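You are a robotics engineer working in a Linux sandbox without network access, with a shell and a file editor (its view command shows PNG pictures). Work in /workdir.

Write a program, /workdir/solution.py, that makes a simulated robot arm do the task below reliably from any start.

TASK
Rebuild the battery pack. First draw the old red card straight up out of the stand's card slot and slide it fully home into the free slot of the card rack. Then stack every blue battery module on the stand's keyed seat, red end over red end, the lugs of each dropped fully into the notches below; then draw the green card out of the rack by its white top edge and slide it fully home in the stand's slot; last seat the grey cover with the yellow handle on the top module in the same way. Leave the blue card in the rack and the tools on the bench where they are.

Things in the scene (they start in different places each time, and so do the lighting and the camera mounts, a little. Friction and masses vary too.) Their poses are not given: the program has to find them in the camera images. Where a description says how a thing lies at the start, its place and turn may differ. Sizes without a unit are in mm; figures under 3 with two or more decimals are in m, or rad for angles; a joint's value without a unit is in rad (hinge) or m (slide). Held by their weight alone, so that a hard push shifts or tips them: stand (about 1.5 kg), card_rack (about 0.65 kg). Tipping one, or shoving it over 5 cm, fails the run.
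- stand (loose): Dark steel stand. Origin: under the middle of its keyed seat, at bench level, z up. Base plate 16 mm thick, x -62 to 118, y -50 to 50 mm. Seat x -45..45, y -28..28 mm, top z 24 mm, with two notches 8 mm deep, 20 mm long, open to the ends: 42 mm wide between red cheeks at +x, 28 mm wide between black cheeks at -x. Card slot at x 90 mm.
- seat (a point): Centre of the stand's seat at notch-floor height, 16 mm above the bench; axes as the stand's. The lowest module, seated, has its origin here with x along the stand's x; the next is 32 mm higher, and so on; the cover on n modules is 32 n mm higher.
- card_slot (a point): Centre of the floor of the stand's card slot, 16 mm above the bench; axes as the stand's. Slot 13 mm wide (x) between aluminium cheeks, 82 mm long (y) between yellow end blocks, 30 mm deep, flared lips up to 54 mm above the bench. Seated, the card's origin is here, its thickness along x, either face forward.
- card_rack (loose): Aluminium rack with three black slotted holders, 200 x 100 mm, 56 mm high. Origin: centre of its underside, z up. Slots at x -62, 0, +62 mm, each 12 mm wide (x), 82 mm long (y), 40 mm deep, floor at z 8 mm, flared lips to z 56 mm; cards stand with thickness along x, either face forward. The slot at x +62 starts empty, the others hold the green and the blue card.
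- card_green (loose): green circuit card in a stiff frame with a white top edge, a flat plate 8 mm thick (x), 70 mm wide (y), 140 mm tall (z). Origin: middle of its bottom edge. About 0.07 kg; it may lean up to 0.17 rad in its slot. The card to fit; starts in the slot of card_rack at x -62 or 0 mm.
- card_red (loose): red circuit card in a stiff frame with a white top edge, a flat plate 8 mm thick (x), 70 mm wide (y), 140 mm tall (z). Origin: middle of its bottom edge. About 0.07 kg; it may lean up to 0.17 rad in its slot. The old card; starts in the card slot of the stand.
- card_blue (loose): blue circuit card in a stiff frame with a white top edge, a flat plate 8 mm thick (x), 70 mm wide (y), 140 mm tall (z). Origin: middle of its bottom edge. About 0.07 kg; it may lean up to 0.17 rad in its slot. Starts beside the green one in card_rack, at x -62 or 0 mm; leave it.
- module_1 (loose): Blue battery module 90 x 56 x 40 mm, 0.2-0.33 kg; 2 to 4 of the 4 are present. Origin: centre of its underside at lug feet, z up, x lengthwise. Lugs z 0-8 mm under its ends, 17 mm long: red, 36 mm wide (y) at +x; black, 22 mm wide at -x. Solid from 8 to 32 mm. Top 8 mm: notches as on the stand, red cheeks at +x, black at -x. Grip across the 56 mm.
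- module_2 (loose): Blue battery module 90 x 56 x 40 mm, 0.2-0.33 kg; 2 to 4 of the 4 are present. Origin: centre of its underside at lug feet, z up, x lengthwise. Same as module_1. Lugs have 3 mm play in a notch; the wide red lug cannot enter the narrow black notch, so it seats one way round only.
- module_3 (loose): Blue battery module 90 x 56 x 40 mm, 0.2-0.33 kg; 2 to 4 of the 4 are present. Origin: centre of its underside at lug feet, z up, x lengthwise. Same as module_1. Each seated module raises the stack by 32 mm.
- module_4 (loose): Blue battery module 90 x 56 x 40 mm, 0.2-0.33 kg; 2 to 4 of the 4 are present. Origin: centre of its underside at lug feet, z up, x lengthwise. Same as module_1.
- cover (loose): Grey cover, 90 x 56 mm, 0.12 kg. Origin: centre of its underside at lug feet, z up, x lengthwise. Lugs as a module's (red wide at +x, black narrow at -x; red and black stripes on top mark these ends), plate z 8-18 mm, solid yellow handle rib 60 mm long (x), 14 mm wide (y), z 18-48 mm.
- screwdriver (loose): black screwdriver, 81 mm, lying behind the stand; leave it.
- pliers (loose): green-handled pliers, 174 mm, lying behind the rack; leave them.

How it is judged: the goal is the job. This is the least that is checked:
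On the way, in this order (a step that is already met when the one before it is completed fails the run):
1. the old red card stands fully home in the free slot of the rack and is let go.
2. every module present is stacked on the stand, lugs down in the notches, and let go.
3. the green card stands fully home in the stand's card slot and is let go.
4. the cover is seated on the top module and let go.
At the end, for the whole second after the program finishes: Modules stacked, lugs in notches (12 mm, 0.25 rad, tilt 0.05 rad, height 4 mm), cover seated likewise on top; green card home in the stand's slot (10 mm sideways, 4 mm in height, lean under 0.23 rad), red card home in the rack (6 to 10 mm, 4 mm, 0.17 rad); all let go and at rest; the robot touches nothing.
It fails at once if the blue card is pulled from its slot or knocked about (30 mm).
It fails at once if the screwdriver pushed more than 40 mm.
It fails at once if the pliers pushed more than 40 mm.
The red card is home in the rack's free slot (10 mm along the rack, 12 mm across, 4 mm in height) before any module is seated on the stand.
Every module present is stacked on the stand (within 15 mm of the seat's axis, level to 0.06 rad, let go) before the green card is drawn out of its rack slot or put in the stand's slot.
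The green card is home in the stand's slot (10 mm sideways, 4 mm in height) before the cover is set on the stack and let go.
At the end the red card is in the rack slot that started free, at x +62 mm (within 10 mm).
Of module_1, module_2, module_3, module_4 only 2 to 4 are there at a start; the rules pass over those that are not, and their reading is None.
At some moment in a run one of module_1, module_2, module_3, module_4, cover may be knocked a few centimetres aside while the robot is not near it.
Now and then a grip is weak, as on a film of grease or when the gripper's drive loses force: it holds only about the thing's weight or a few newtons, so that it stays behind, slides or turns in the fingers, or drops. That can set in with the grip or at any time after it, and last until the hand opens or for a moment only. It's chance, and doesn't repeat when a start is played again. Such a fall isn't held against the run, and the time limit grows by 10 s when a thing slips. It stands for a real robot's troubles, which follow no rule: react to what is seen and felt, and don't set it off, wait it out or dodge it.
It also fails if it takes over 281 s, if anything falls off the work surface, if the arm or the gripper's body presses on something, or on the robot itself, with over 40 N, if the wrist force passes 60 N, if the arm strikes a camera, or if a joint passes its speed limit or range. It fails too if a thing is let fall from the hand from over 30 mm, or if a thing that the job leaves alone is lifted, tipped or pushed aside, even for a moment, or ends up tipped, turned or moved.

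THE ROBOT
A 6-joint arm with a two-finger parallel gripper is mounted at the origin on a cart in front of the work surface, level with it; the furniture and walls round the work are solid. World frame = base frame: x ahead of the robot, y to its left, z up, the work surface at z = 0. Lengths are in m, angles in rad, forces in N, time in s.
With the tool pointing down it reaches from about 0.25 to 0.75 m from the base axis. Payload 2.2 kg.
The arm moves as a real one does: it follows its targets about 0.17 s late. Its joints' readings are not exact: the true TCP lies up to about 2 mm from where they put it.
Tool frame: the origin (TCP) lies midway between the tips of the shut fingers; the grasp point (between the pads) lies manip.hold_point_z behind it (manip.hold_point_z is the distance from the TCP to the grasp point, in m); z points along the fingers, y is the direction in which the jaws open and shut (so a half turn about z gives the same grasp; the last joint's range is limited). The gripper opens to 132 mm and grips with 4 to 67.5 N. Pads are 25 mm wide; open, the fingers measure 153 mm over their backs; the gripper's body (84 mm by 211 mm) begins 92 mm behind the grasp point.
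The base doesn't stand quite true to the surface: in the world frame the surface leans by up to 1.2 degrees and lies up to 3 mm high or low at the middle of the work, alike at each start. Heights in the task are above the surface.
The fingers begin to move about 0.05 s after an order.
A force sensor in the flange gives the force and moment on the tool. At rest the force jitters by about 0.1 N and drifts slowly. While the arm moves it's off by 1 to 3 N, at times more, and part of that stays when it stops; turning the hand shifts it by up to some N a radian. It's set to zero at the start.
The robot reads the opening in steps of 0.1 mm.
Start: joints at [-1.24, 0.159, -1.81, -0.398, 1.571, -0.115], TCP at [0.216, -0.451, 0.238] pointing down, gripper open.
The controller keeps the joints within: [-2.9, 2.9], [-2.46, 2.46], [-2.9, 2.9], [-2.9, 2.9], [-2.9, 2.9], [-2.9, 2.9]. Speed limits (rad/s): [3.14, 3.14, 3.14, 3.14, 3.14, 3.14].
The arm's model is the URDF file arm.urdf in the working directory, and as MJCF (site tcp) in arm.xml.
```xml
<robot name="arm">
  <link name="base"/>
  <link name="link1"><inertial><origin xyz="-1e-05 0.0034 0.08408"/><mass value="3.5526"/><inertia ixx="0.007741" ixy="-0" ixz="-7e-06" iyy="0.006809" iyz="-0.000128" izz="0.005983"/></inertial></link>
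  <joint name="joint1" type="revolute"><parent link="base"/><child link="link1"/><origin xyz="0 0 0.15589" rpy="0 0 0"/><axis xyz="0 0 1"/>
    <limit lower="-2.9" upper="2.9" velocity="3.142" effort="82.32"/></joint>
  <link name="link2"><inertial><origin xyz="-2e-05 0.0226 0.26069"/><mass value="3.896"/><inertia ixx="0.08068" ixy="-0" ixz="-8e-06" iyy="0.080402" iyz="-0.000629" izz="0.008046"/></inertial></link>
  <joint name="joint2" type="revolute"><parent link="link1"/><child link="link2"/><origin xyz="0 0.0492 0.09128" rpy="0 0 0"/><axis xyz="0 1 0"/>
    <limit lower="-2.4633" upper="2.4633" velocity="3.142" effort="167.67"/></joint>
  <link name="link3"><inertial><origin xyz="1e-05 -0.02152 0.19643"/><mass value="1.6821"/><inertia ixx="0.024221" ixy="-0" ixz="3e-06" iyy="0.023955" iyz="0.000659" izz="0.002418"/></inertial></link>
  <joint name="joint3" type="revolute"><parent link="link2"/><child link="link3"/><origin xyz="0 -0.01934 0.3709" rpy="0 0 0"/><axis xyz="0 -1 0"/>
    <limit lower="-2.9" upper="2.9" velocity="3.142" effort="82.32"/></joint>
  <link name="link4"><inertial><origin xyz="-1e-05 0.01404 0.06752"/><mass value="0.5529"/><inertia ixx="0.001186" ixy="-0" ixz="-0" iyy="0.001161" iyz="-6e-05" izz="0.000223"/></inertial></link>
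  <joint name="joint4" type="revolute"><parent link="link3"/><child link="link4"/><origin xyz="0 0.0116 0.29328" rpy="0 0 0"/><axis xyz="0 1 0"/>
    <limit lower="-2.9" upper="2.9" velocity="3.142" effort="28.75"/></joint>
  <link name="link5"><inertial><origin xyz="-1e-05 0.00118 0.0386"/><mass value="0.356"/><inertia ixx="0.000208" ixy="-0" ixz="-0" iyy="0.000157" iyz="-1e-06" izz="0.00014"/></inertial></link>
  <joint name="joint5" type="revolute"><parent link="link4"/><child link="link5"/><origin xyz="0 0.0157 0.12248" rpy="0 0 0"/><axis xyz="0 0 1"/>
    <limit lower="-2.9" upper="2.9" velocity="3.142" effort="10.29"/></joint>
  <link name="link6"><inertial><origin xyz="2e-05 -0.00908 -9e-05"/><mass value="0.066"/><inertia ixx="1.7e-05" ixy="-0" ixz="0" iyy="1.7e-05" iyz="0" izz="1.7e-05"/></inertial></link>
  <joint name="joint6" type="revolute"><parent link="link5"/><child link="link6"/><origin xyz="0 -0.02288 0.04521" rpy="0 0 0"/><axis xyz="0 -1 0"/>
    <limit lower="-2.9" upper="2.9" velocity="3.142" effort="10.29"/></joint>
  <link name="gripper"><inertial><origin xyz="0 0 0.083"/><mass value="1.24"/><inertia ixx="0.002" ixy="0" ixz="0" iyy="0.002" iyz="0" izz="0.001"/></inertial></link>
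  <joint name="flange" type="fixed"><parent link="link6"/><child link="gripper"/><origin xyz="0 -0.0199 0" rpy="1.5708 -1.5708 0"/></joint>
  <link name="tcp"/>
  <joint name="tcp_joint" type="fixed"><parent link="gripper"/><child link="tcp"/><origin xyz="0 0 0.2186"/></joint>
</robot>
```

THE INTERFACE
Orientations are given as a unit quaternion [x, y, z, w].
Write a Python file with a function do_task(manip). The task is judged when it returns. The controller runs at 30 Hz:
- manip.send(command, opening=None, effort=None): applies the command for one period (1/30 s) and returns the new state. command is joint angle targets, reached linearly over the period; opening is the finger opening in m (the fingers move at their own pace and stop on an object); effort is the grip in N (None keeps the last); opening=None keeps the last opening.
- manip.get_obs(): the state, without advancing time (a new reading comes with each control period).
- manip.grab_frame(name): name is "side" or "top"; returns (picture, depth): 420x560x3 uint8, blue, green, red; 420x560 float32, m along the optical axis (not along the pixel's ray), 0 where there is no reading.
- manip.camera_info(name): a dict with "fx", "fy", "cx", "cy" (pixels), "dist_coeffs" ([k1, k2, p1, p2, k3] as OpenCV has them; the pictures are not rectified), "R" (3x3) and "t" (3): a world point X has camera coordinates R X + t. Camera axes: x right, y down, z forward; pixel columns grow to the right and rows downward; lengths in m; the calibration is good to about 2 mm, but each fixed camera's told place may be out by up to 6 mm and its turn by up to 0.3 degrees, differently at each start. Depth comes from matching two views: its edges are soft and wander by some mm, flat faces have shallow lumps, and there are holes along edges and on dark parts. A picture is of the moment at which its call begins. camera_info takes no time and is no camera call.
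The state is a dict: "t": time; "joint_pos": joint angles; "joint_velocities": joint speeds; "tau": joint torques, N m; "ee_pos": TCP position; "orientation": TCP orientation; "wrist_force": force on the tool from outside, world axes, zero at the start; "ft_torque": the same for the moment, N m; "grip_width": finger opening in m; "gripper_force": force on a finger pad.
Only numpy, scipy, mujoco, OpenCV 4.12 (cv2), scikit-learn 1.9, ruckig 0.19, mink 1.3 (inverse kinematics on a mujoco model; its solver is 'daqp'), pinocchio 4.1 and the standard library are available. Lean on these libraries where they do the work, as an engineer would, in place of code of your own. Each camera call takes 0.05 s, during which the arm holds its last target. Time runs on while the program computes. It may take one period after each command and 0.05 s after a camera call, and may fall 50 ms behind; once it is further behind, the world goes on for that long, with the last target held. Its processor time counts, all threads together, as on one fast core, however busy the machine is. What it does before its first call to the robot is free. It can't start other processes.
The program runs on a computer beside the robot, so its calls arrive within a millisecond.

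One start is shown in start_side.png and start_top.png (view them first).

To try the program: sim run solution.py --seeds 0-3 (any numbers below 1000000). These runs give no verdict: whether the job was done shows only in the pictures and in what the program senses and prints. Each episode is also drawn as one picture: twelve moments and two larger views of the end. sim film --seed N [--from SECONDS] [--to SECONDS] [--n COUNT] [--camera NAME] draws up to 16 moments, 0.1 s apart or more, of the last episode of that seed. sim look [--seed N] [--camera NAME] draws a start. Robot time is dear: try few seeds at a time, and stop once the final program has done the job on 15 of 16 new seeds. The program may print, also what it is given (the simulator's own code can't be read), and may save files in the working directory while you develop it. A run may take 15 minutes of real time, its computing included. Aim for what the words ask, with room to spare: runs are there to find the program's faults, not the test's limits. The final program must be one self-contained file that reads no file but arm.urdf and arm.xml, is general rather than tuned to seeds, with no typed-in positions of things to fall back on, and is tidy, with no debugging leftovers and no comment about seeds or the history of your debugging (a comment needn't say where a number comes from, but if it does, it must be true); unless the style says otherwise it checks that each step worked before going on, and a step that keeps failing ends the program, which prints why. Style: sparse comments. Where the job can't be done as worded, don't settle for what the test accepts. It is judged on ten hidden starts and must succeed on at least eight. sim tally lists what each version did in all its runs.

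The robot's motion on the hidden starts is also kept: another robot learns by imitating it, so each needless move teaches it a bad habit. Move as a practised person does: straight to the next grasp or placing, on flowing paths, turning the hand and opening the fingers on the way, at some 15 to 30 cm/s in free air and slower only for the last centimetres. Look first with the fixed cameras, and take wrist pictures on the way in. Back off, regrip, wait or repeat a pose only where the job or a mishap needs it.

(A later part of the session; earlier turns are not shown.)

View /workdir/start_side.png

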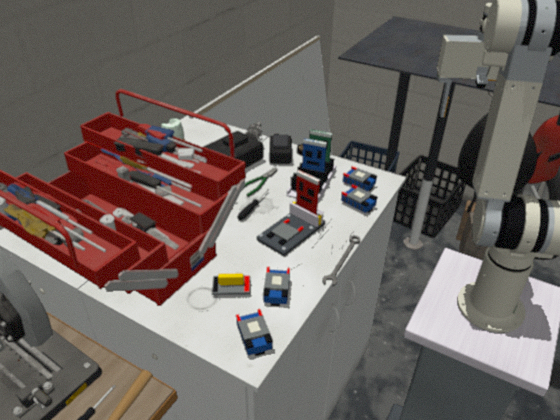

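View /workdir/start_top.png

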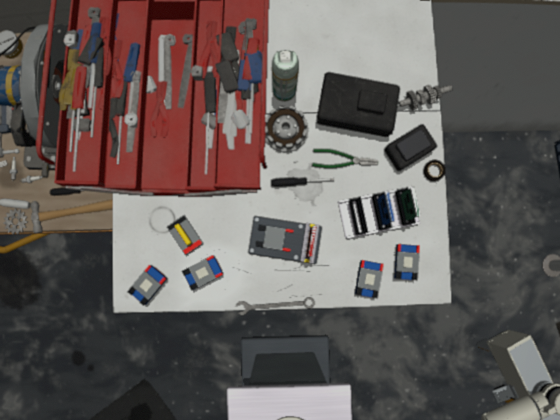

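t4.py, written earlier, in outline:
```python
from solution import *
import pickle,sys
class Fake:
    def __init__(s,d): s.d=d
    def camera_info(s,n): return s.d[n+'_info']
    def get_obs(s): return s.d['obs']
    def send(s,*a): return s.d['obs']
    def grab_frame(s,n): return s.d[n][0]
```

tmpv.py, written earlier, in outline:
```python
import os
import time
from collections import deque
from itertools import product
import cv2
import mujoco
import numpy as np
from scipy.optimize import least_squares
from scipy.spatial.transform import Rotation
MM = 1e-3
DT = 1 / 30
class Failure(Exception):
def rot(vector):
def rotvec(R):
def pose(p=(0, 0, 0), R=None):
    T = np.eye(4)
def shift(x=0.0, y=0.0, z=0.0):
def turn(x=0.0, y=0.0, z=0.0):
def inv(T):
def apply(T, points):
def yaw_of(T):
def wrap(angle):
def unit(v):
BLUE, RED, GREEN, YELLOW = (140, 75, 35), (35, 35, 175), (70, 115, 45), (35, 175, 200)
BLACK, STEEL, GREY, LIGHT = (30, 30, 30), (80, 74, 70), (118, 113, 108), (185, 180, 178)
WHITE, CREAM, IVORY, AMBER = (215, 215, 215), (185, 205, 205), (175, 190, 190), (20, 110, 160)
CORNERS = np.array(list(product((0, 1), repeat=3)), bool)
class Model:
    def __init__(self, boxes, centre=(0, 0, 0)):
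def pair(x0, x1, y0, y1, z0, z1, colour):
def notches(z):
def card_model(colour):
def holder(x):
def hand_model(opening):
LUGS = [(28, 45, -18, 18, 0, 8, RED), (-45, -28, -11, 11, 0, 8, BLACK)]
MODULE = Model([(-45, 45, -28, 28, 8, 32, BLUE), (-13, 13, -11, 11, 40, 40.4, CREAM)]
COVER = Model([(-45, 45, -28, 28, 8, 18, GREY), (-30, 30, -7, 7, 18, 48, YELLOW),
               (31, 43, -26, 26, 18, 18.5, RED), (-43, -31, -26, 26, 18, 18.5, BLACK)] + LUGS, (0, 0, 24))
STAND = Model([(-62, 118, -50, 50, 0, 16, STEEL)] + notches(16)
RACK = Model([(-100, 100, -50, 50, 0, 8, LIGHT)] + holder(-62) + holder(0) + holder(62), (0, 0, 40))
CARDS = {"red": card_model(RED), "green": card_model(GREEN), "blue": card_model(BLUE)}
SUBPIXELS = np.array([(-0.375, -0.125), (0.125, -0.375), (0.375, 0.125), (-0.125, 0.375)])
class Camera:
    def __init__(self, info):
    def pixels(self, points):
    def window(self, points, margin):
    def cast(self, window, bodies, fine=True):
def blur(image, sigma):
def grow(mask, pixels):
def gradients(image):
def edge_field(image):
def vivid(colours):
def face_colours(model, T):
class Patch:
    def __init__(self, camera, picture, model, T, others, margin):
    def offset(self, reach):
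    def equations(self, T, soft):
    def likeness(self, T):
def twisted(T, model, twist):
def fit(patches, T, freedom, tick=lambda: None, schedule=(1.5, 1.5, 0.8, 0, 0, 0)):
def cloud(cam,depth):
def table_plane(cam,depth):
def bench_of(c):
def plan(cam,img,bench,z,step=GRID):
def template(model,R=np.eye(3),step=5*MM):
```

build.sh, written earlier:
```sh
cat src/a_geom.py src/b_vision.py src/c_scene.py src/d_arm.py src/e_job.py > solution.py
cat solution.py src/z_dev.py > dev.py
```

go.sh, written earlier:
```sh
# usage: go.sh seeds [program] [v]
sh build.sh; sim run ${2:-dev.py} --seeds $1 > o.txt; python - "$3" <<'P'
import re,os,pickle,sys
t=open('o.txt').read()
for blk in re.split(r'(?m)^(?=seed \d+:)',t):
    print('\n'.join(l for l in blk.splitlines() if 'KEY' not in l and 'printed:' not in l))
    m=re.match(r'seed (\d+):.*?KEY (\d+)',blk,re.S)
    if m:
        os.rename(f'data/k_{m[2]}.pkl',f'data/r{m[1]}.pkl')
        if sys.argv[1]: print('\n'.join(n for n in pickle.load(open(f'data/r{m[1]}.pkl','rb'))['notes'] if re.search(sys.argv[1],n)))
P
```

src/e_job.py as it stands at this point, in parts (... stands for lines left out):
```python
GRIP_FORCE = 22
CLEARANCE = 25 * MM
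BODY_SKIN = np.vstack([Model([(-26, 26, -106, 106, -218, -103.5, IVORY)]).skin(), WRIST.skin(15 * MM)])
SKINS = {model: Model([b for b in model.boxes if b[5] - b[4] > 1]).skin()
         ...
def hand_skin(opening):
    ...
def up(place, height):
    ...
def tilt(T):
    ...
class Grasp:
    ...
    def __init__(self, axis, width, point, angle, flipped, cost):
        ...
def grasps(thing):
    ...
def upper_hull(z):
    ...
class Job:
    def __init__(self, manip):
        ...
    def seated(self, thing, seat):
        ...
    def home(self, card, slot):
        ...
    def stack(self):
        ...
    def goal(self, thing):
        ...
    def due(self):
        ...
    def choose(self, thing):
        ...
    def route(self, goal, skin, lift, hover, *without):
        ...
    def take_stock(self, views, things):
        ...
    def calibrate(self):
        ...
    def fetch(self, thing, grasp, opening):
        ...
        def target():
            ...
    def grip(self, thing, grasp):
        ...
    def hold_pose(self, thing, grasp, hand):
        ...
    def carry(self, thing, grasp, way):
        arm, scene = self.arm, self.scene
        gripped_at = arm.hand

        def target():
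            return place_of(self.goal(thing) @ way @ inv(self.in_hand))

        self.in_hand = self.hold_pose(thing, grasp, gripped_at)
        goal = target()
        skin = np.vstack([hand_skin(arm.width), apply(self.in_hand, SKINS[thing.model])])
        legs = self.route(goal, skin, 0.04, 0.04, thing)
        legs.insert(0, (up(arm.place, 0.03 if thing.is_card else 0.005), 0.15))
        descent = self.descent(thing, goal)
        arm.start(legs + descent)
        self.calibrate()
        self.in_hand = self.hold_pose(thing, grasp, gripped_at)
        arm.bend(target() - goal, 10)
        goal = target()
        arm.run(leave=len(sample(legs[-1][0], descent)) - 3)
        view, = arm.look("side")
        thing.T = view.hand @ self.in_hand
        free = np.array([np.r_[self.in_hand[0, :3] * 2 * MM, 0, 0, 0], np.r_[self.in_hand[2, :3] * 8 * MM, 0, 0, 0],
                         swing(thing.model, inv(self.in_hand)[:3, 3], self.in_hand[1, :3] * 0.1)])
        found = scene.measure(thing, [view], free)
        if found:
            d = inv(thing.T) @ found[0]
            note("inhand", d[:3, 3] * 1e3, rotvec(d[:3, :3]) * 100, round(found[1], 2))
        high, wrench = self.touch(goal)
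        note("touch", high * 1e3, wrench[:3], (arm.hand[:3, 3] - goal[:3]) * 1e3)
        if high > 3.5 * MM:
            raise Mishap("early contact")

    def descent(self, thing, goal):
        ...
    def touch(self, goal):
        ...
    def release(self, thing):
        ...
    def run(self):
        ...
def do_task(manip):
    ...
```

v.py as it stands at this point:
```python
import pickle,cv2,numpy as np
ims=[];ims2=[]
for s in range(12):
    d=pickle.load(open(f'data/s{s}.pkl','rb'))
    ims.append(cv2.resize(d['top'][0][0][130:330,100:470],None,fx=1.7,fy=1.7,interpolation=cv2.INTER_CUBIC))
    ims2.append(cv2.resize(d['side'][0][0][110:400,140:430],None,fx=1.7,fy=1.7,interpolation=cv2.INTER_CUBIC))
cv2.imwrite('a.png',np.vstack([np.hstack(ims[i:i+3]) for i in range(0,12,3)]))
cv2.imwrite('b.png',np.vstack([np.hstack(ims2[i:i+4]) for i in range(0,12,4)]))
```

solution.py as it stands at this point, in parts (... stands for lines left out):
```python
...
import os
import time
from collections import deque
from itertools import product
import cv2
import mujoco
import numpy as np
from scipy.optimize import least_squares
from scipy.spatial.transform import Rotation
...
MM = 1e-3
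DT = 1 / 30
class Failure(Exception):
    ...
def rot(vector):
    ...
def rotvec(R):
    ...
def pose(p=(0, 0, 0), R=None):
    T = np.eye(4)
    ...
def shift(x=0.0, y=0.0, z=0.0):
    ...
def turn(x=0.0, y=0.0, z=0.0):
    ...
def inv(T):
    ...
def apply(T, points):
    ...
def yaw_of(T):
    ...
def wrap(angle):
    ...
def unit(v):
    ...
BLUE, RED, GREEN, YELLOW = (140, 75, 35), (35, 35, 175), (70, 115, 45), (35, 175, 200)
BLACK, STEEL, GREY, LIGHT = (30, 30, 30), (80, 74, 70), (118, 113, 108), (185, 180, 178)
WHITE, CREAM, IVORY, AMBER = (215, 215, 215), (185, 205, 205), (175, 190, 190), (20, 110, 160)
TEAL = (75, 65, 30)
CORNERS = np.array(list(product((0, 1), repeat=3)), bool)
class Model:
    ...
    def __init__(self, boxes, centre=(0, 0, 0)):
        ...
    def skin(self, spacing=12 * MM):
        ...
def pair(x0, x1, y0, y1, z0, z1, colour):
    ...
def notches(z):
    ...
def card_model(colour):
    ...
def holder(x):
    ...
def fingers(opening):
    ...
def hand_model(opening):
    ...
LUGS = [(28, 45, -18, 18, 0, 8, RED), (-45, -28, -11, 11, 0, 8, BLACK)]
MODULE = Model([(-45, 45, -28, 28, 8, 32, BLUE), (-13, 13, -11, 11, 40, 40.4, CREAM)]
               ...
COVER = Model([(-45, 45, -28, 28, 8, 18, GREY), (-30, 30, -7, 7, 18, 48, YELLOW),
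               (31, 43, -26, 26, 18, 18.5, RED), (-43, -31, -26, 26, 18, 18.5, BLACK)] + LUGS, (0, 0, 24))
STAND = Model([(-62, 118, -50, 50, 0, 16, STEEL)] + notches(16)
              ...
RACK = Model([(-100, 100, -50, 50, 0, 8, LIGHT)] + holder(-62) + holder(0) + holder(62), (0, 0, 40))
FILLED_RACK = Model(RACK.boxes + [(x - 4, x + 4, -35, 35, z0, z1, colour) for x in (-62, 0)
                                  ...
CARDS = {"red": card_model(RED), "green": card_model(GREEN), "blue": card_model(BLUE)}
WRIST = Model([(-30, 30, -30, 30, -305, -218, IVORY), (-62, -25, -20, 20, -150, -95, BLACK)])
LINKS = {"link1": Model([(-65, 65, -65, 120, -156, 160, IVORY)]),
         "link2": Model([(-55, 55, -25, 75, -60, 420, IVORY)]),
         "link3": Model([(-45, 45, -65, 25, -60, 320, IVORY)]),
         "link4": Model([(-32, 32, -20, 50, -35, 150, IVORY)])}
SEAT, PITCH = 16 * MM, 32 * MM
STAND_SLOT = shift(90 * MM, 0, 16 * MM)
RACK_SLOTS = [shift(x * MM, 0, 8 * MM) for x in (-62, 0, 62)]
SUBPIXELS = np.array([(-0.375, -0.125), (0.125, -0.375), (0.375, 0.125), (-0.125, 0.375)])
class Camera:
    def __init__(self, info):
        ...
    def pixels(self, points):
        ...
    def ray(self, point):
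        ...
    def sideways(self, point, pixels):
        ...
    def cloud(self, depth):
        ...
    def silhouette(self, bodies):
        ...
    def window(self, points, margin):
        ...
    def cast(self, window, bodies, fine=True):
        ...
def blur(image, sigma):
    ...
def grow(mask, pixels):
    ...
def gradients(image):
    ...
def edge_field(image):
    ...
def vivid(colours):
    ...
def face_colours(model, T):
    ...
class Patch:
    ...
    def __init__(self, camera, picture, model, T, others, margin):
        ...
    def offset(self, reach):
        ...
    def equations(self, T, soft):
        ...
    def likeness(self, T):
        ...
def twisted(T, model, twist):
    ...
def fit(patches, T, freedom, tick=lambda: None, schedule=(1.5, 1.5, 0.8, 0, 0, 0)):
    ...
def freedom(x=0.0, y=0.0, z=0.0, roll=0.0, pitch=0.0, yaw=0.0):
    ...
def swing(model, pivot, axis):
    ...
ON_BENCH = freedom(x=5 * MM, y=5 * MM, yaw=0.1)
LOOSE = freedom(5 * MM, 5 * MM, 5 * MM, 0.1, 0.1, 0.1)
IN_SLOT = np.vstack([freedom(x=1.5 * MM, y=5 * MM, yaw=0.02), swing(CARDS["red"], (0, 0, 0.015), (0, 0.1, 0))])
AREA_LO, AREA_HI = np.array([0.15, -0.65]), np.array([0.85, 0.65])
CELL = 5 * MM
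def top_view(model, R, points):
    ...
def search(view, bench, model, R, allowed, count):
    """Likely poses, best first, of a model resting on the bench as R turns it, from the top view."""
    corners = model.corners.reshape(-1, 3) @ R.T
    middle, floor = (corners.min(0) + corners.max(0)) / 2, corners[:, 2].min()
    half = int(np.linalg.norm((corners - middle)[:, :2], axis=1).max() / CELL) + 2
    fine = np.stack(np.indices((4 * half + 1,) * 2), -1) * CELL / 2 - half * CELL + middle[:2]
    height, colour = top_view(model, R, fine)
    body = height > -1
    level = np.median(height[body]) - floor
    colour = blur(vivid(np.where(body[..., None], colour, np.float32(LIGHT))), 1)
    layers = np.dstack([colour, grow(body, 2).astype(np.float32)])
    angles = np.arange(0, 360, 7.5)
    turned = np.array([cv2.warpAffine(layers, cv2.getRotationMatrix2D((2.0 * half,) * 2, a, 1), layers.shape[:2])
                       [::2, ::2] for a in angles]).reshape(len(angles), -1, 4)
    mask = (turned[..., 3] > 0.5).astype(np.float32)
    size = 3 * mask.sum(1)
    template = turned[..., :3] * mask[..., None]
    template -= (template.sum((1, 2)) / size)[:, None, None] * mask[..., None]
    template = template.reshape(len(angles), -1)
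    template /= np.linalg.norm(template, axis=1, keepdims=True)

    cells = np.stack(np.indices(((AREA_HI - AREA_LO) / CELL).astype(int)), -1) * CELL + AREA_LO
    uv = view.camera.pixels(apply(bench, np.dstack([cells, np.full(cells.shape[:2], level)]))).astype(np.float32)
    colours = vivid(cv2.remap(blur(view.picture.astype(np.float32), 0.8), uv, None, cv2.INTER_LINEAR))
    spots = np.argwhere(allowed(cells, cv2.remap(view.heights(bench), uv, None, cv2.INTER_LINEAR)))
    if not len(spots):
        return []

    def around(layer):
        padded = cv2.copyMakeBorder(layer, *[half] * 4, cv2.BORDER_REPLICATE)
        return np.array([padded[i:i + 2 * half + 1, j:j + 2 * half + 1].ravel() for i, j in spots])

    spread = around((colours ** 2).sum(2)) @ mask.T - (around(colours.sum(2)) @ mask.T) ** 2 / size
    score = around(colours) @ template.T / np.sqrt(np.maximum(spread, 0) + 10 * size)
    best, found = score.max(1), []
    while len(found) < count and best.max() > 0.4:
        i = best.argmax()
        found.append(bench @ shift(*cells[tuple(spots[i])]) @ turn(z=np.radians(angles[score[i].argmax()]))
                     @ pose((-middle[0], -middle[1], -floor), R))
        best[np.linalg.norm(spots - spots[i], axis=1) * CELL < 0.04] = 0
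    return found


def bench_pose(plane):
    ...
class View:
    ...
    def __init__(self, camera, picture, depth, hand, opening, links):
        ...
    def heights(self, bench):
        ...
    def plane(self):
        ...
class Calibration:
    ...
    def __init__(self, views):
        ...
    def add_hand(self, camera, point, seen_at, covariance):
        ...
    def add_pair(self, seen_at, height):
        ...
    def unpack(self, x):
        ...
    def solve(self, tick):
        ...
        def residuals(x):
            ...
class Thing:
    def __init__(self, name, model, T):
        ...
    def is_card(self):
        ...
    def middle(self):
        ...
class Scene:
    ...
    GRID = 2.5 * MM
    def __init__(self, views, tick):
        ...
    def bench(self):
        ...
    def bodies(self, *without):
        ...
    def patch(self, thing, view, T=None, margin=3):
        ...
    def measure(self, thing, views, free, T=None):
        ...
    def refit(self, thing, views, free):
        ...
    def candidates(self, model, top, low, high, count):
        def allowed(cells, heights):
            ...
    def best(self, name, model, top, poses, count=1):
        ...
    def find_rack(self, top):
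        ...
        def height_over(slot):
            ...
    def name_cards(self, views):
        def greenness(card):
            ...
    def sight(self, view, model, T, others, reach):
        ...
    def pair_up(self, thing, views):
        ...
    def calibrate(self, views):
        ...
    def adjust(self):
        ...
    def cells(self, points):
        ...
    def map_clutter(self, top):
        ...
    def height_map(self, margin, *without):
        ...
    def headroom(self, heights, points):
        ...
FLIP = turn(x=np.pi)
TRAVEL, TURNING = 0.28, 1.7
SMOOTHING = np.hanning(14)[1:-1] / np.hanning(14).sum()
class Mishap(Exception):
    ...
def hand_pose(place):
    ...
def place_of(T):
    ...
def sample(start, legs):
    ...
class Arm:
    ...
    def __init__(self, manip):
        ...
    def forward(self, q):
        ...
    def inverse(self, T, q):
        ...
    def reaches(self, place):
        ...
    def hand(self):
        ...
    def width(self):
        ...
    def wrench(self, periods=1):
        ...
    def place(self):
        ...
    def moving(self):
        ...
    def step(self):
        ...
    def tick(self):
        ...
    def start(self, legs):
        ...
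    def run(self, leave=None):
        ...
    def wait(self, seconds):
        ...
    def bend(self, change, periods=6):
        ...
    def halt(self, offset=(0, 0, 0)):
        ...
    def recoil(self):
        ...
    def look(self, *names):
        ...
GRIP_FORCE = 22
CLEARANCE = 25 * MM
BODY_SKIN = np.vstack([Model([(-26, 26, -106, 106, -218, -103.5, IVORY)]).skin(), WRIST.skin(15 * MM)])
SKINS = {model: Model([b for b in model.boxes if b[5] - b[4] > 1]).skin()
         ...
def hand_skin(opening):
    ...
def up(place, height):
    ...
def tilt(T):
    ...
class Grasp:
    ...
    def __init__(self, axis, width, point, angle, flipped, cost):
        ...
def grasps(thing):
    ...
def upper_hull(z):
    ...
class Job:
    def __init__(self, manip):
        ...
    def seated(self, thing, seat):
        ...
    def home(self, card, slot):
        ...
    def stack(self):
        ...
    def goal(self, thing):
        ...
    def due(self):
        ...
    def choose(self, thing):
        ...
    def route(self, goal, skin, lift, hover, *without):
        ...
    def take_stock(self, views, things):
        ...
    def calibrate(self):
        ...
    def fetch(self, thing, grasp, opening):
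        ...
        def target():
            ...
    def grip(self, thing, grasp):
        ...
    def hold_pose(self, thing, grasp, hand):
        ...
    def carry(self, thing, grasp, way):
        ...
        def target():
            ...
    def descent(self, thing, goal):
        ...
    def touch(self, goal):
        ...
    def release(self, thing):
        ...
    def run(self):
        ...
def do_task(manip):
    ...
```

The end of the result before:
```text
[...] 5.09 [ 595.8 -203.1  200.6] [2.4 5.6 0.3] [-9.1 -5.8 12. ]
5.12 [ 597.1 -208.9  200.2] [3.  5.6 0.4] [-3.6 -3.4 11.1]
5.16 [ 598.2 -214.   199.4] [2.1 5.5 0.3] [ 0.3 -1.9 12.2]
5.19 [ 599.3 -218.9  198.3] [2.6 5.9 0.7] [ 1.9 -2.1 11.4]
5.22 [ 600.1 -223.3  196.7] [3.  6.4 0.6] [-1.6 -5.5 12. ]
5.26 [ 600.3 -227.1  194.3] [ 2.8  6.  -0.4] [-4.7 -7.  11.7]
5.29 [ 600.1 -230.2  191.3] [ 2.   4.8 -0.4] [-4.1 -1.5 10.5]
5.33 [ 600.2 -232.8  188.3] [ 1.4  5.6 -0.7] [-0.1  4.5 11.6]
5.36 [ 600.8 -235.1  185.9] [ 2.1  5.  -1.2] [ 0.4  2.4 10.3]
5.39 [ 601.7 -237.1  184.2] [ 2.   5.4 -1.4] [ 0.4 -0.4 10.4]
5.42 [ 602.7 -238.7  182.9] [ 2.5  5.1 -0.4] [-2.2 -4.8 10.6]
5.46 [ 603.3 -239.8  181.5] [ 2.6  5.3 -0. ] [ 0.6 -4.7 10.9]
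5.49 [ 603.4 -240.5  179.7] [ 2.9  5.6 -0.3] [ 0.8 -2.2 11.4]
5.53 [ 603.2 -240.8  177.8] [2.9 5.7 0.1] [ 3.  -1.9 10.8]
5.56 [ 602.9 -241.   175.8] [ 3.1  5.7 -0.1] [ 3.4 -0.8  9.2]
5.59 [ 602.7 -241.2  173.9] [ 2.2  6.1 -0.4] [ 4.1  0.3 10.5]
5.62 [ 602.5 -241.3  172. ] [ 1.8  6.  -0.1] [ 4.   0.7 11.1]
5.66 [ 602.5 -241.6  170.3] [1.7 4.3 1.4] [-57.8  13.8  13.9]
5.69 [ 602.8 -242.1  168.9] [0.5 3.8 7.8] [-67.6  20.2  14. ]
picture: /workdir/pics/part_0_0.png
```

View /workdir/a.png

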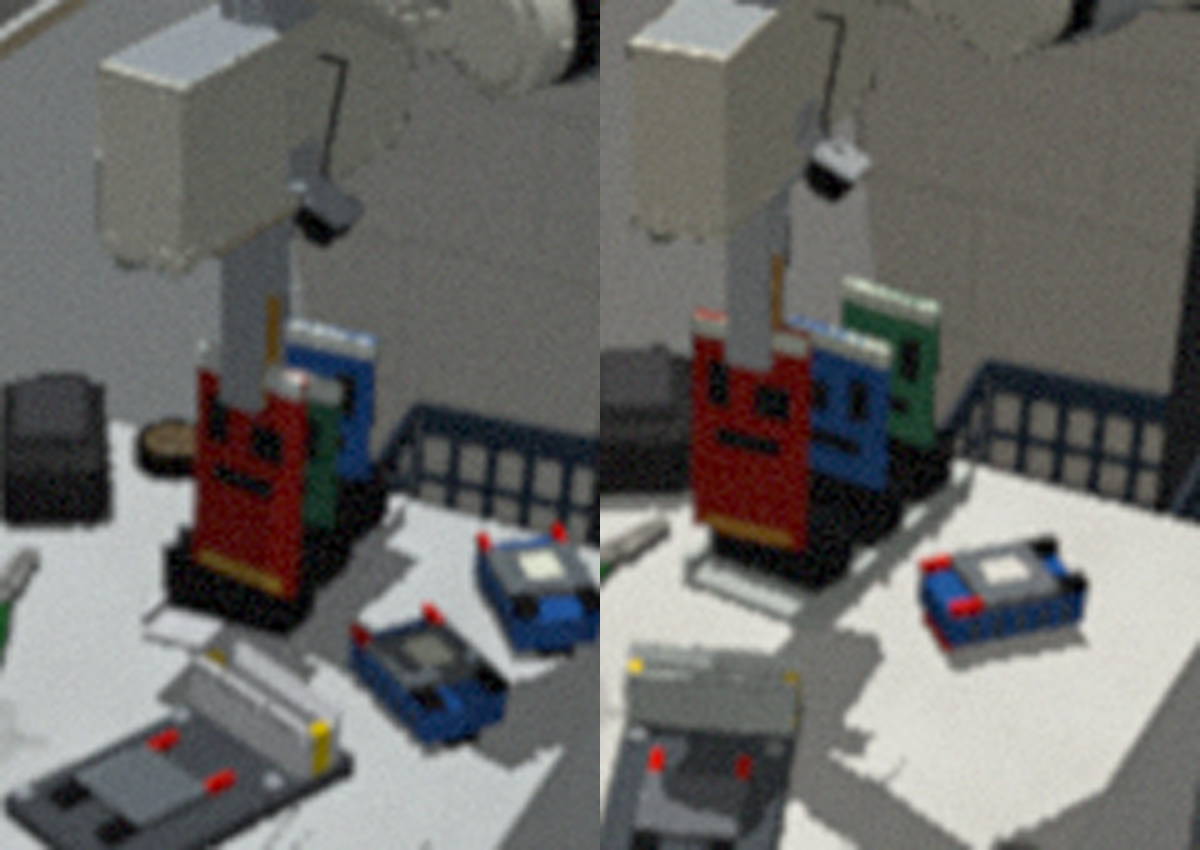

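```bash
cd /workdir; sed 's/            raise Mishap("early contact")/            arm.wait(.3); vs=arm.look("top","side"); thing.T=arm.hand@self.in_hand; _pk.dump([(v.camera.T,v.picture,[t.T for t in scene.things],v.hand,v.robot[0][1]) for v in vs],open("data\/c%d.pkl"%len(scene.modules),"wb")); raise Mishap("early contact")/' -i src/e_job.py; sh go.sh 0-1 dev.py touch; cat > t6.py <<'E'
from solution import *
import pickle
np.set_printoptions(precision=1,suppress=True,linewidth=170)
def outline(cam,pic,bodies,c,h,f=8):
    sl=np.s_[c[1]-h:c[1]+h,c[0]-h:c[0]+h]
    im=cv2.resize(cv2.LUT(pic[sl],(255*(np.arange(256)/255)**.6).astype(np.uint8)),None,fx=f,fy=f,interpolation=cv2.INTER_CUBIC)
    for m,T in bodies:
        for cc in m.corners:
            u=np.rint((cam.pixels(apply(T,cc))-(sl[1].start,sl[0].start)+.5)*f-.5).astype(int)
            for a,b in((1,3),(3,7),(7,5),(5,1)): cv2.line(im,tuple(u[a]),tuple(u[b]),(0,255,0),1,cv2.LINE_AA)
    return im
rows=[]
for s,n in((0,4),(1,3)):
    d=pickle.load(open(f'data/r{s}.pkl','rb'));c=pickle.load(open(f'data/c{n}.pkl','rb'))
    cams=[Camera(d['top_info']),Camera(d['side_info'])]
    for cam,v in zip(cams,c): cam.T=v[0]
    Ts=c[0][2];rack=Ts[1];red=Ts[-3];print((inv(rack)@red)[:3,3]*1e3)
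    a=outline(cams[0],d['frames'][0][2][0],[(RACK,rack)],cams[0].pixels(apply(rack,(0,0,.04))).astype(int),50,7)
    b=outline(cams[1],c[1][1],[(Model(RACK.boxes[:1]+RACK.boxes[-6:]),rack),(CARDS['red'],red)],cams[1].pixels(apply(red,(0,0,.04))).astype(int),50,7)
    rows.append(np.hstack([a,b]))
    for m,T,oth in((CARDS['red'],red,[(hand_model(.008),c[1][3]),(RACK,rack)]),(RACK,rack,[(CARDS['red'],t) for t in Ts[-3:]]+[(STAND,Ts[0])])):
        T2=fit([Patch(cams[1],c[1][1],m,T,oth,3)],T,ON_BENCH)[0];print('side',(inv(T)@T2)[:3,3]*1e3,rotvec((inv(T)@T2)[:3,:3])*100)
cv2.imwrite('a.png',np.vstack(rows))
E
python t6.py
```

View /workdir/a.png

```text

seed 0: ran (7.08 s, 0.73 s of it while the program computed)
  peaks (forces smoothed over 0.04 s; joint_speed as a share of its limit): {'wrist_N': 8.39, 'joint_speed': 0.35}
    Stopped: early contact
5.32 touch 39.57 [-1.2 -2.4 10.7] [ 0.9  0.6 39.6]
seed 1: ran (7.47 s, 0.76 s of it while the program computed)
  peaks (forces smoothed over 0.04 s; joint_speed as a share of its limit): {'wrist_N': 16.12, 'joint_speed': 0.19}
    Stopped: early contact
seed 0 drawn, picture: /workdir/pics/film_22_0.png
seed 1 drawn, picture: /workdir/pics/film_22_1.png
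2 run
5.71 touch 39.52 [-1.2 -4.4  7.3] [ 0.4 -0.  39.5]
[63.1  0.5 43.3]
side [-0.9 -0.1  0. ] [ 0.  -0.  -4.2]
side [-0.7 -0.2  0. ] [0.  0.  1.1]
[60.5 -4.3 47.2]
side [-0.2 -2.6  0. ] [-0.   0.   1.7]
side [-2.6 -1.   0. ] [-0.  -0.  -0.5]
```

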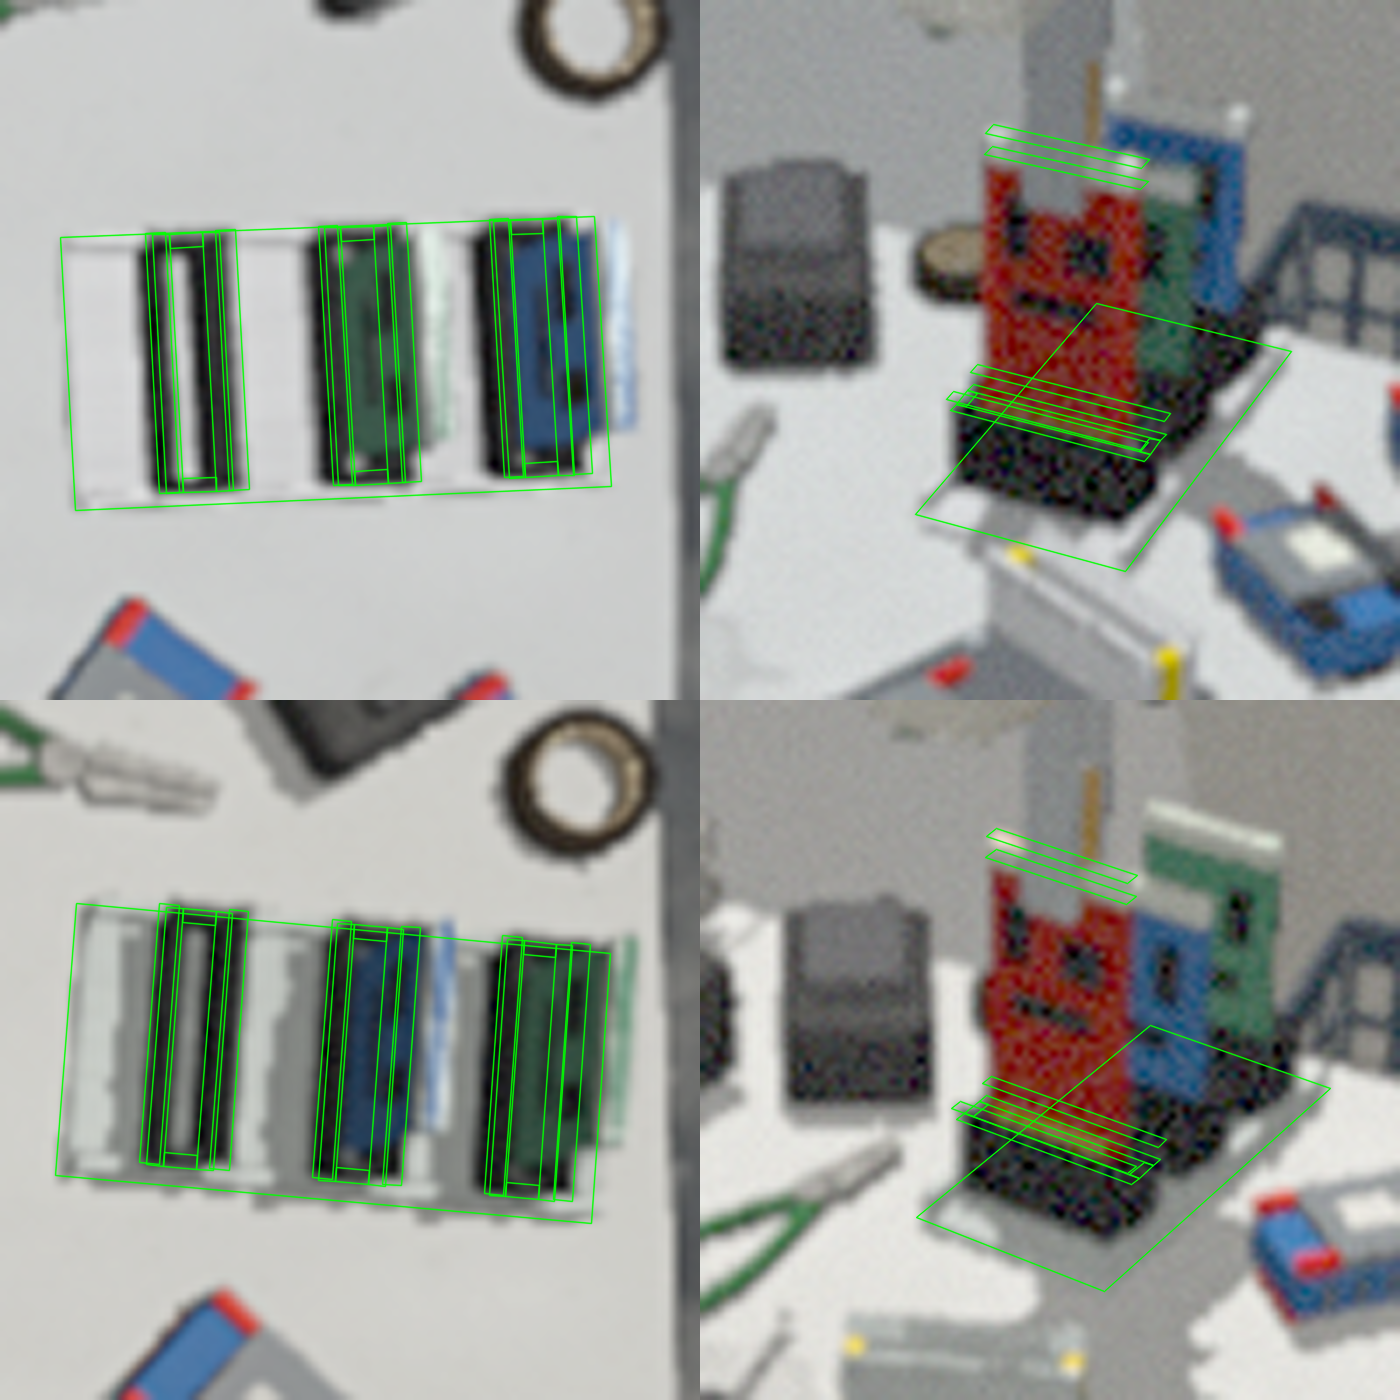

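```bash
cd /workdir; python - <<'E'
from solution import *
import pickle
from t4 import Fake
np.set_printoptions(precision=1,suppress=True,linewidth=170)
for s in (0,1):
    d=pickle.load(open(f'data/r{s}.pkl','rb'));arm=Arm(Fake({**d,'obs':d['log'][0][3]}))
    for q,op,ef,o in d['log'][-19:]: print(round(o['t'],2),place_of(arm.forward(q))*1e3,place_of(arm.forward(o['joint_pos']))*1e3,o['wrist_force'],o['ft_torque']*100)
    print()
E
```

```text
5.08 [ 572.  -239.4  168.5   46.1  -17.1   -3.5] [ 572.4 -235.3  177.1   46.4  -15.2   -4.1] [-9.5 -3.9 -1.3] [-11.6  33.1   7.3]
5.12 [ 572.  -239.4  167.    46.1  -17.1   -3.5] [ 573.2 -236.4  176.2   47.2  -17.6   -5.3] [-9.8 -4.  -0.6] [-13.6  30.7   8. ]
5.15 [ 572.  -239.5  165.3   46.1  -17.1   -3.5] [ 573.7 -237.3  175.1   47.5  -19.4   -6.1] [-10.2  -4.2  -0.8] [-14.6  30.7   9. ]
5.18 [ 572.  -239.5  163.3   46.1  -17.1   -3.5] [ 573.9 -237.9  173.7   47.6  -20.    -6.4] [-9.8 -4.5 -0.4] [-14.3  33.8   8.2]
5.22 [ 572.1 -239.5  161.2   46.1  -17.1   -3.5] [ 573.7 -238.2  172.    47.5  -20.    -6.2] [-9.3 -4.4  0.1] [-12.3  33.6   8.1]
5.25 [ 572.1 -239.5  158.9   46.1  -17.1   -3.5] [ 573.4 -238.5  170.    47.4  -19.6   -5.8] [-9.8 -4.9 -0.6] [-12.   33.3   7.8]
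5.28 [ 572.1 -239.5  156.4   46.1  -17.1   -3.5] [ 573.2 -238.7  168.    47.2  -19.1   -5.5] [-9.2 -4.1 -0.9] [-12.   35.    8.4]
5.32 [ 572.1 -239.5  153.9   46.1  -17.1   -3.5] [ 573.3 -239.   166.4   47.   -20.1   -5.8] [-9.3 -3.4 10.1] [11.3 63.7  8.4]
5.35 [ 573.3 -239.   167.1   47.   -20.1   -5.8] [ 574.3 -239.7  165.6   46.9  -23.8   -7.8] [-7.  -5.9  3.4] [-69.5 -21.4   7.9]
5.38 [ 573.3 -239.   167.1   47.   -20.1   -5.8] [ 573.9 -239.6  163.4   46.7  -22.6   -6.8] [-8.6 -3.4  0.3] [-8.  24.6  7.7]
5.42 [ 573.3 -239.   167.1   47.   -20.1   -5.8] [ 573.  -239.2  161.4   46.6  -19.1   -4.9] [-10.5  -3.7  -4.9] [-20.1  45.1   9.4]
5.45 [ 573.3 -239.   167.1   47.   -20.1   -5.8] [ 573.  -239.2  161.5   46.6  -19.4   -5. ] [-9.7 -4.5 -0. ] [-23.8  35.5   8.6]
5.48 [ 573.3 -239.   167.1   47.   -20.1   -5.8] [ 573.  -239.2  161.4   46.6  -19.1   -4.9] [-8.9 -4.5 -0.7] [-27.6  23.8   9.3]
5.52 [ 573.3 -239.   167.1   47.   -20.1   -5.8] [ 572.5 -239.   161.1   46.5  -17.3   -4. ] [-9.3 -6.1 -0.4] [-63.4  20.3  11.1]
5.55 [ 573.3 -239.   167.1   47.   -20.1   -5.8] [ 572.  -238.8  160.8   46.5  -15.5   -3. ] [-8.7 -6.2 -0.2] [-91.1  13.9  13.6]
5.58 [ 573.3 -239.   167.1   47.   -20.1   -5.8] [ 571.6 -238.6  160.5   46.5  -14.    -2.1] [-9.  -5.9 -1.1] [-77.6  13.8  13.2]
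5.62 [ 573.3 -239.   167.1   47.   -20.1   -5.8] [ 571.5 -238.5  160.5   46.5  -13.1   -1.4] [-9.3 -4.9 -0.9] [-51.8  21.8  10.8]
5.65 [ 573.3 -239.   167.1   47.   -20.1   -5.8] [ 571.5 -238.5  160.7   46.5  -12.5   -1.1] [-9.6 -5.2 -1.3] [-57.6  28.8  11.6]
5.73 [ 573.3 -239.   167.1   47.   -20.1   -5.8] [ 571.8 -238.6  162.2   46.5  -13.7   -1.7] [-8.9 -4.8 -0.5] [-32.8  33.1   9. ]

5.47 [ 601.7 -241.9  171.3 -107.4  -16.9   -3.1] [ 603.3 -239.8  181.5 -100.5  -18.9   -4. ] [ 2.5  5.5 -0.2] [ 0.8 -4.3 11.1]
5.51 [ 601.8 -241.9  169.7 -107.4  -16.9   -3.1] [ 603.4 -240.4  179.7 -102.1  -19.7   -4.2] [2.7 5.6 0.1] [ 0.8 -2.3 11.4]
5.54 [ 601.8 -241.9  168.  -107.4  -16.9   -3.1] [ 603.2 -240.8  177.8 -103.3  -19.4   -4.1] [3.4 5.9 0.1] [ 3.1 -1.8 10.7]
5.58 [ 601.8 -241.9  166.1 -107.4  -16.9   -3.1] [ 602.9 -241.   175.8 -104.1  -18.9   -3.8] [ 2.7  5.6 -0.2] [ 3.2 -1.1  8.8]
5.61 [ 601.8 -241.9  164.  -107.4  -16.9   -3.1] [ 602.7 -241.1  173.9 -104.8  -18.4   -3.6] [ 2.   6.1 -0.5] [ 4.3  0.6 10.6]
5.64 [ 601.9 -241.9  161.8 -107.4  -16.9   -3.1] [ 602.5 -241.3  172.  -105.3  -18.1   -3.5] [ 2.4  5.8 -0.5] [ 4.3  0.6 10.9]
5.67 [ 601.9 -241.9  159.3 -107.4  -16.9   -3.1] [ 602.5 -241.6  170.3 -105.7  -18.4   -4. ] [2.1 4.7 1.3] [-56.   13.5  14.2]
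5.71 [ 601.9 -241.9  156.8 -107.4  -16.9   -3.1] [ 602.8 -242.1  168.9 -106.3  -19.9   -4.6] [0.7 3.6 7.1] [-71.6  18.5  13.8]
5.74 [ 602.8 -242.1  169.6 -106.3  -19.9   -4.6] [ 603.9 -242.8  168.7 -106.6  -24.6   -6.2] [-1.7  6.3 19.1] [ 21.7 108.2  16.2]
5.78 [ 602.8 -242.1  169.6 -106.3  -19.9   -4.6] [ 604.9 -243.3  168.6 -106.6  -28.7   -7.6] [-0.8  6.8 18.5] [47.6 85.6 11.4]
5.81 [ 602.8 -242.1  169.6 -106.3  -19.9   -4.6] [ 605.1 -243.4  168.5 -106.6  -29.4   -7.8] [-0.6  6.9 14.7] [53.5 75.9  9.7]
5.84 [ 602.8 -242.1  169.6 -106.3  -19.9   -4.6] [ 605.1 -243.4  168.5 -106.6  -29.4   -7.8] [ 0.   6.5 14.7] [51.9 72.1 10.3]
5.88 [ 602.8 -242.1  169.6 -106.3  -19.9   -4.6] [ 605.1 -243.4  168.5 -106.6  -29.4   -7.8] [-0.4  6.6 14.6] [51.8 71.1 10.3]
5.91 [ 602.8 -242.1  169.6 -106.3  -19.9   -4.6] [ 605.  -243.4  168.5 -106.6  -29.    -7.6] [ 0.2  6.8 16.1] [44.  51.8 10.4]
5.94 [ 602.8 -242.1  169.6 -106.3  -19.9   -4.6] [ 604.9 -243.3  168.5 -106.6  -28.6   -7.5] [ 0.3  6.7 17.3] [37.1 38.9  9.8]
5.97 [ 602.8 -242.1  169.6 -106.3  -19.9   -4.6] [ 604.8 -243.3  168.5 -106.6  -28.2   -7.3] [ 0.6  6.5 15.7] [33.8 26.9  9.8]
6.01 [ 602.8 -242.1  169.6 -106.3  -19.9   -4.6] [ 604.8 -243.3  168.5 -106.6  -27.8   -7.1] [ 1.3  6.4 14.8] [27.7 11.8 10. ]
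6.04 [ 602.8 -242.1  169.6 -106.3  -19.9   -4.6] [ 604.8 -243.2  168.5 -106.6  -27.5   -7. ] [ 1.7  6.  14.3] [23.5  3.4 10.8]
6.12 [ 602.8 -242.1  169.6 -106.3  -19.9   -4.6] [ 604.7 -243.2  168.6 -106.6  -27.1   -6.9] [ 2.2  6.1 13.6] [ 18.9 -10.3   9. ]
```

```bash
cd /workdir; sed -i 's/arm.wait(.3); vs=.*raise Mishap("early contact")/raise Mishap("early contact")/' src/e_job.py; sh build.sh; cat > t7.py <<'E'
from solution import *
import pickle,sys
from t4 import Fake
np.set_printoptions(precision=1,suppress=True,linewidth=170)
def cost(p,model,T,show=False):
    label,_=p.camera.cast(p.window,[(model,T)]);cover=(label>0).mean(0,dtype=np.float32)
    if not hasattr(p,'used'):
        p.used=grow(cover>0,2)&p.clear;o=(~grow(cover>0,1)).astype(np.float32);p.ground=blur(p.image*o[...,None],1.8)/(blur(o,1.8)[...,None]+1e-6)
    faces=np.flatnonzero(np.bincount(label.ravel())[1:])+1
    sh=blur(np.dstack([(label==f).mean(0,dtype=np.float32) for f in faces]),SG).reshape(*cover.shape,-1);rest=blur(p.ground*(1-cover)[...,None],SG)
    A=sh[p.used];c=np.linalg.solve(A.T@A+.05*np.eye(len(faces)),A.T@(p.image-rest)[p.used]);dr=rest+sh@c
    if show: return np.hstack([p.image,dr*p.clear[...,None],np.clip(128+2*(p.image-dr)*p.used[...,None],0,255)])
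    return np.log1p(((p.image-dr)[p.used]**2).sum(1)/600).sum()
SG=.7
def rack(P):
    b=[(-100,100,-50,50,0,8,LIGHT)]+pair(-100,100,P['ry'],50,8,P['rz'],LIGHT)
    for x in(-62,0,62):
        b+=[(x+s*6,x+s*P['w'],-P['y'],P['y'],8,48,BLACK) for s in(-1,1)]+[(x+s*7,x+s*P['l1'],-P['ly'],P['ly'],48,52,BLACK) for s in(-1,1)]+[(x+s*10,x+s*P['l2'],-P['ly'],P['ly'],52,P['lz'],BLACK) for s in(-1,1)]+pair(x-6,x+6,41,P['ey'],8,P['ez'],BLACK)
    return Model(b,(0,0,40))
def stand(P):
    return Model([(-62,118,-50,50,0,16,STEEL)]+notches(16)+pair(90-P['ex'],90+P['ex'],41,P['ey'],16,P['ez'],YELLOW)
      +pair(-52-P['b'],-52+P['b'],40-P['b'],40+P['b'],16,P['bz'],WHITE)+pair(62-P['b'],62+P['b'],40-P['b'],40+P['b'],16,P['bz'],WHITE)
      +[(90+s*6.5,90+s*P['w'],-P['y'],P['y'],16,46,LIGHT) for s in(-1,1)]+[(90+s*7.5,90+s*P['l1'],-P['y'],P['y'],46,50,LIGHT) for s in(-1,1)]+[(90+s*10.5,90+s*P['l2'],-P['y'],P['y'],50,P['lz'],LIGHT) for s in(-1,1)],(10,0,18))
def card(P): return Model([(-4,4,-35,35,0,P['z'],RED),(-P['t'],P['t'],-P['y'],P['y'],P['z'],P['top'],WHITE)],(0,0,110))
which=sys.argv[1]
f,P={'rack':(rack,dict(ry=45,rz=12,w=12,y=46,l1=13,l2=16,ly=46,lz=56,ey=46,ez=48)),'stand':(stand,dict(ex=6.5,ey=49,ez=52,b=4.5,bz=17,w=12.5,y=49,l1=13,l2=16,lz=54)),'red':(card,dict(z=130,t=4,y=35,top=140))}[which]
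V=[]
for s in range(12):
    arm=Arm(Fake(pickle.load(open(f'data/s{s}.pkl','rb'))));vs=arm.look('top','side');sc=Scene(vs,lambda:0);th=getattr(sc,which)
    V+=[(v,th.T,sc.bodies(th)) for v in vs]
for it in range(4):
    Q=[]
    for v,T,oth in V:
        p=Patch(v.camera,v.picture,f(P),T,oth,3);Q.append((p,fit([p],T,ON_BENCH)[0]))
    D=np.array([np.r_[(inv(T)@T2)[:2,3]*1e3,yaw_of(inv(T)@T2)*100] for (_,T,_),(_,T2) in zip(V,Q)])
    print('top',D[::2].mean(0),D[::2].std(0),'side',D[1::2].mean(0),'side-top',(D[1::2]-D[::2]).mean(0),(D[1::2]-D[::2]).std(0))
    if it==3:break
    for key in P:
        xs=P[key]+np.linspace(-2,2,9)
        cs=[sum(cost(p,M,T) for p,T in Q) for M in [f({**P,key:x}) for x in xs]];P[key]=float(xs[np.argmin(cs)])
    print(P)
for SG in (.5,.6,.7,.8,.9,1): print(SG,[round(sum(cost(p,f(P),T) for p,T in Q[k::2])) for k in(0,1)],end=' ')
SG=.7
ims=[cv2.resize(cost(p,f(P),T,True).clip(0,255).astype(np.uint8),None,fx=3,fy=3,interpolation=cv2.INTER_CUBIC) for p,T in Q]
W=np.zeros((1000,2000,3),np.uint8);y=[0,0]
for i,im in enumerate(ims[4:12]):
    c=i%2;im=im[:1000-y[c],:1000];W[y[c]:y[c]+im.shape[0],c*1000:c*1000+im.shape[1]]=im;y[c]+=im.shape[0]
cv2.imwrite(which+'.png',W)
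E
export OMP_NUM_THREADS=1; for w in rack stand red; do python t7.py $w > $w.txt & done; wait; tail -n 20 rack.txt stand.txt red.txt
```

View /workdir/rack.png

```text
==> rack.txt <==

==> stand.txt <==

==> red.txt <==
Traceback (most recent call last):
  File "/workdir/t7.py", line 29, in <module>
    arm=Arm(Fake(pickle.load(open(f'data/s{s}.pkl','rb'))));vs=arm.look('top','side');sc=Scene(vs,lambda:0);th=getattr(sc,which)
                                                                                         ~~~~~^^^^^^^^^^^^^
  File "/workdir/solution.py", line 554, in __init__
    self.stand, = self.best("stand", STAND, top, self.candidates(STAND, top, 0.014, 0.034, 2))
                  ~~~~~~~~~^^^^^^^^^^^^^^^^^^^^^^^^^^^^^^^^^^^^^^^^^^^^^^^^^^^^^^^^^^^^^^^^^^^
  File "/workdir/solution.py", line 611, in best
    raise Failure(f"no {name} is to be seen")
solution.Failure: no stand is to be seen
Traceback (most recent call last):
  File "/workdir/t7.py", line 29, in <module>
    arm=Arm(Fake(pickle.load(open(f'data/s{s}.pkl','rb'))));vs=arm.look('top','side');sc=Scene(vs,lambda:0);th=getattr(sc,which)
                                                                                         ~~~~~^^^^^^^^^^^^^
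  File "/workdir/solution.py", line 554, in __init__
    self.stand, = self.best("stand", STAND, top, self.candidates(STAND, top, 0.014, 0.034, 2))
                  ~~~~~~~~~^^^^^^^^^^^^^^^^^^^^^^^^^^^^^^^^^^^^^^^^^^^^^^^^^^^^^^^^^^^^^^^^^^^
  File "/workdir/solution.py", line 611, in best
    raise Failure(f"no {name} is to be seen")
solution.Failure: no stand is to be seen
Traceback (most recent call last):
  File "/workdir/t7.py", line 29, in <module>
    arm=Arm(Fake(pickle.load(open(f'data/s{s}.pkl','rb'))));vs=arm.look('top','side');sc=Scene(vs,lambda:0);th=getattr(sc,which)
                                                                                         ~~~~~^^^^^^^^^^^^^
  File "/workdir/solution.py", line 554, in __init__
    self.stand, = self.best("stand", STAND, top, self.candidates(STAND, top, 0.014, 0.034, 2))
                  ~~~~~~~~~^^^^^^^^^^^^^^^^^^^^^^^^^^^^^^^^^^^^^^^^^^^^^^^^^^^^^^^^^^^^^^^^^^^
  File "/workdir/solution.py", line 611, in best
    raise Failure(f"no {name} is to be seen")
solution.Failure: no stand is to be seen
```

```text
The path /workdir/rack.png does not exist. Please provide a valid path.
```

```bash
cd /workdir; cp solution.py tmpv.py; sed -i 's/#DBG/print(name,[(round(float(r[1]),2),(r[0]-T)[:2,3].round(3).tolist()) for r,T in zip(results,poses) if r][:3],end=" ") if name in "stand rack" else 0/; s/^        i = best.argmax()/        i = best.argmax(); print("%.2f"%best[i],end=",")/' tmpv.py; python - <<'E'
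from tmpv import *
import pickle
from t4 import Fake
for s in range(12):
    arm=Arm(Fake(pickle.load(open(f'data/s{s}.pkl','rb'))));vs=arm.look('top','side')
    try: sc=Scene(vs,lambda:0)
    except Failure as e: print(e)
    print()
E
```

```text
0.85,0.57,stand [(0.86, [0.001, 0.003]), (0.43, [-0.002, -0.0])] 0.92,0.41,0.91,0.88,0.87,0.86,0.70,0.49,0.48,rack [(0.93, [0.001, 0.0]), (0.64, [-0.001, -0.0]), (0.76, [0.001, 0.001])] 
0.75,0.52,stand [(0.76, [0.001, 0.003]), (0.41, [-0.002, -0.0])] 0.91,0.42,0.90,0.88,0.88,0.68,0.46,rack [(0.86, [-0.0, 0.002]), (0.63, [0.0, 0.002])] 
0.72,0.56,stand [(0.82, [0.0, 0.001]), (0.45, [-0.0, -0.002])] 0.87,0.42,0.86,0.81,0.79,0.70,rack [(0.86, [-0.001, -0.001])] 
0.65,0.55,stand [(0.82, [-0.001, -0.004]), (0.46, [0.001, 0.0])] 0.93,0.88,0.83,0.41,0.75,0.52,0.52,rack [(0.95, [0.0, 0.001]), (0.54, [-0.0, 0.001]), (0.61, [0.001, 0.002])] 
0.71,0.56,stand [(0.78, [0.0, -0.001]), (0.47, [-0.002, 0.0])] 0.87,0.42,0.92,0.87,0.80,0.74,0.49,0.45,rack [(0.94, [-0.0, 0.0]), (0.57, [0.001, 0.003]), (0.8, [-0.009, 0.003])] 
0.72,0.51,stand [(0.74, [0.002, 0.002]), (0.46, [-0.002, 0.003])] 0.94,0.42,0.87,0.86,0.40,0.75,0.41,rack [(0.91, [0.001, 0.002]), (0.53, [0.0, 0.003])] 
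0.77,0.57,stand [(0.8, [-0.001, 0.002]), (0.47, [0.001, 0.0])] 0.89,0.88,0.87,0.86,0.85,0.72,0.48,0.47,rack [(0.91, [-0.0, 0.0]), (0.52, [-0.001, 0.003]), (0.46, [-0.001, 0.002])] 
0.77,0.55,stand [(0.83, [0.0, 0.002]), (0.45, [0.002, -0.0])] 0.88,0.42,0.92,0.91,0.90,0.81,0.73,0.47,0.44,rack [(0.89, [-0.001, 0.001]), (0.44, [-0.0, 0.002]), (0.45, [-0.001, 0.002])] 
0.78,0.55,stand [(0.76, [-0.0, 0.001]), (0.47, [-0.002, -0.001])] 0.90,0.44,0.86,0.85,0.82,0.77,0.50,0.47,rack [(0.95, [0.0, 0.001]), (0.56, [0.0, 0.002]), (0.73, [0.006, -0.002])] 
0.75,0.56,stand [(0.8, [0.001, -0.002]), (0.47, [-0.001, 0.0])] 0.91,0.41,0.88,0.85,0.70,0.43,0.40,rack [(0.9, [0.0, 0.001]), (0.64, [0.0, 0.002]), (0.61, [0.001, 0.001])] 
0.54,0.49,stand [(0.45, [-0.001, -0.001]), (0.26, [-0.0, -0.001])] no stand is to be seen

0.76,0.57,stand [(0.77, [-0.001, 0.002]), (0.44, [0.001, -0.002])] 0.83,0.43,0.90,0.86,0.85,0.43,0.69,0.42,0.40,rack [(0.86, [-0.002, 0.001]), (0.6, [0.001, 0.002]), (0.76, [0.002, -0.0])]
```

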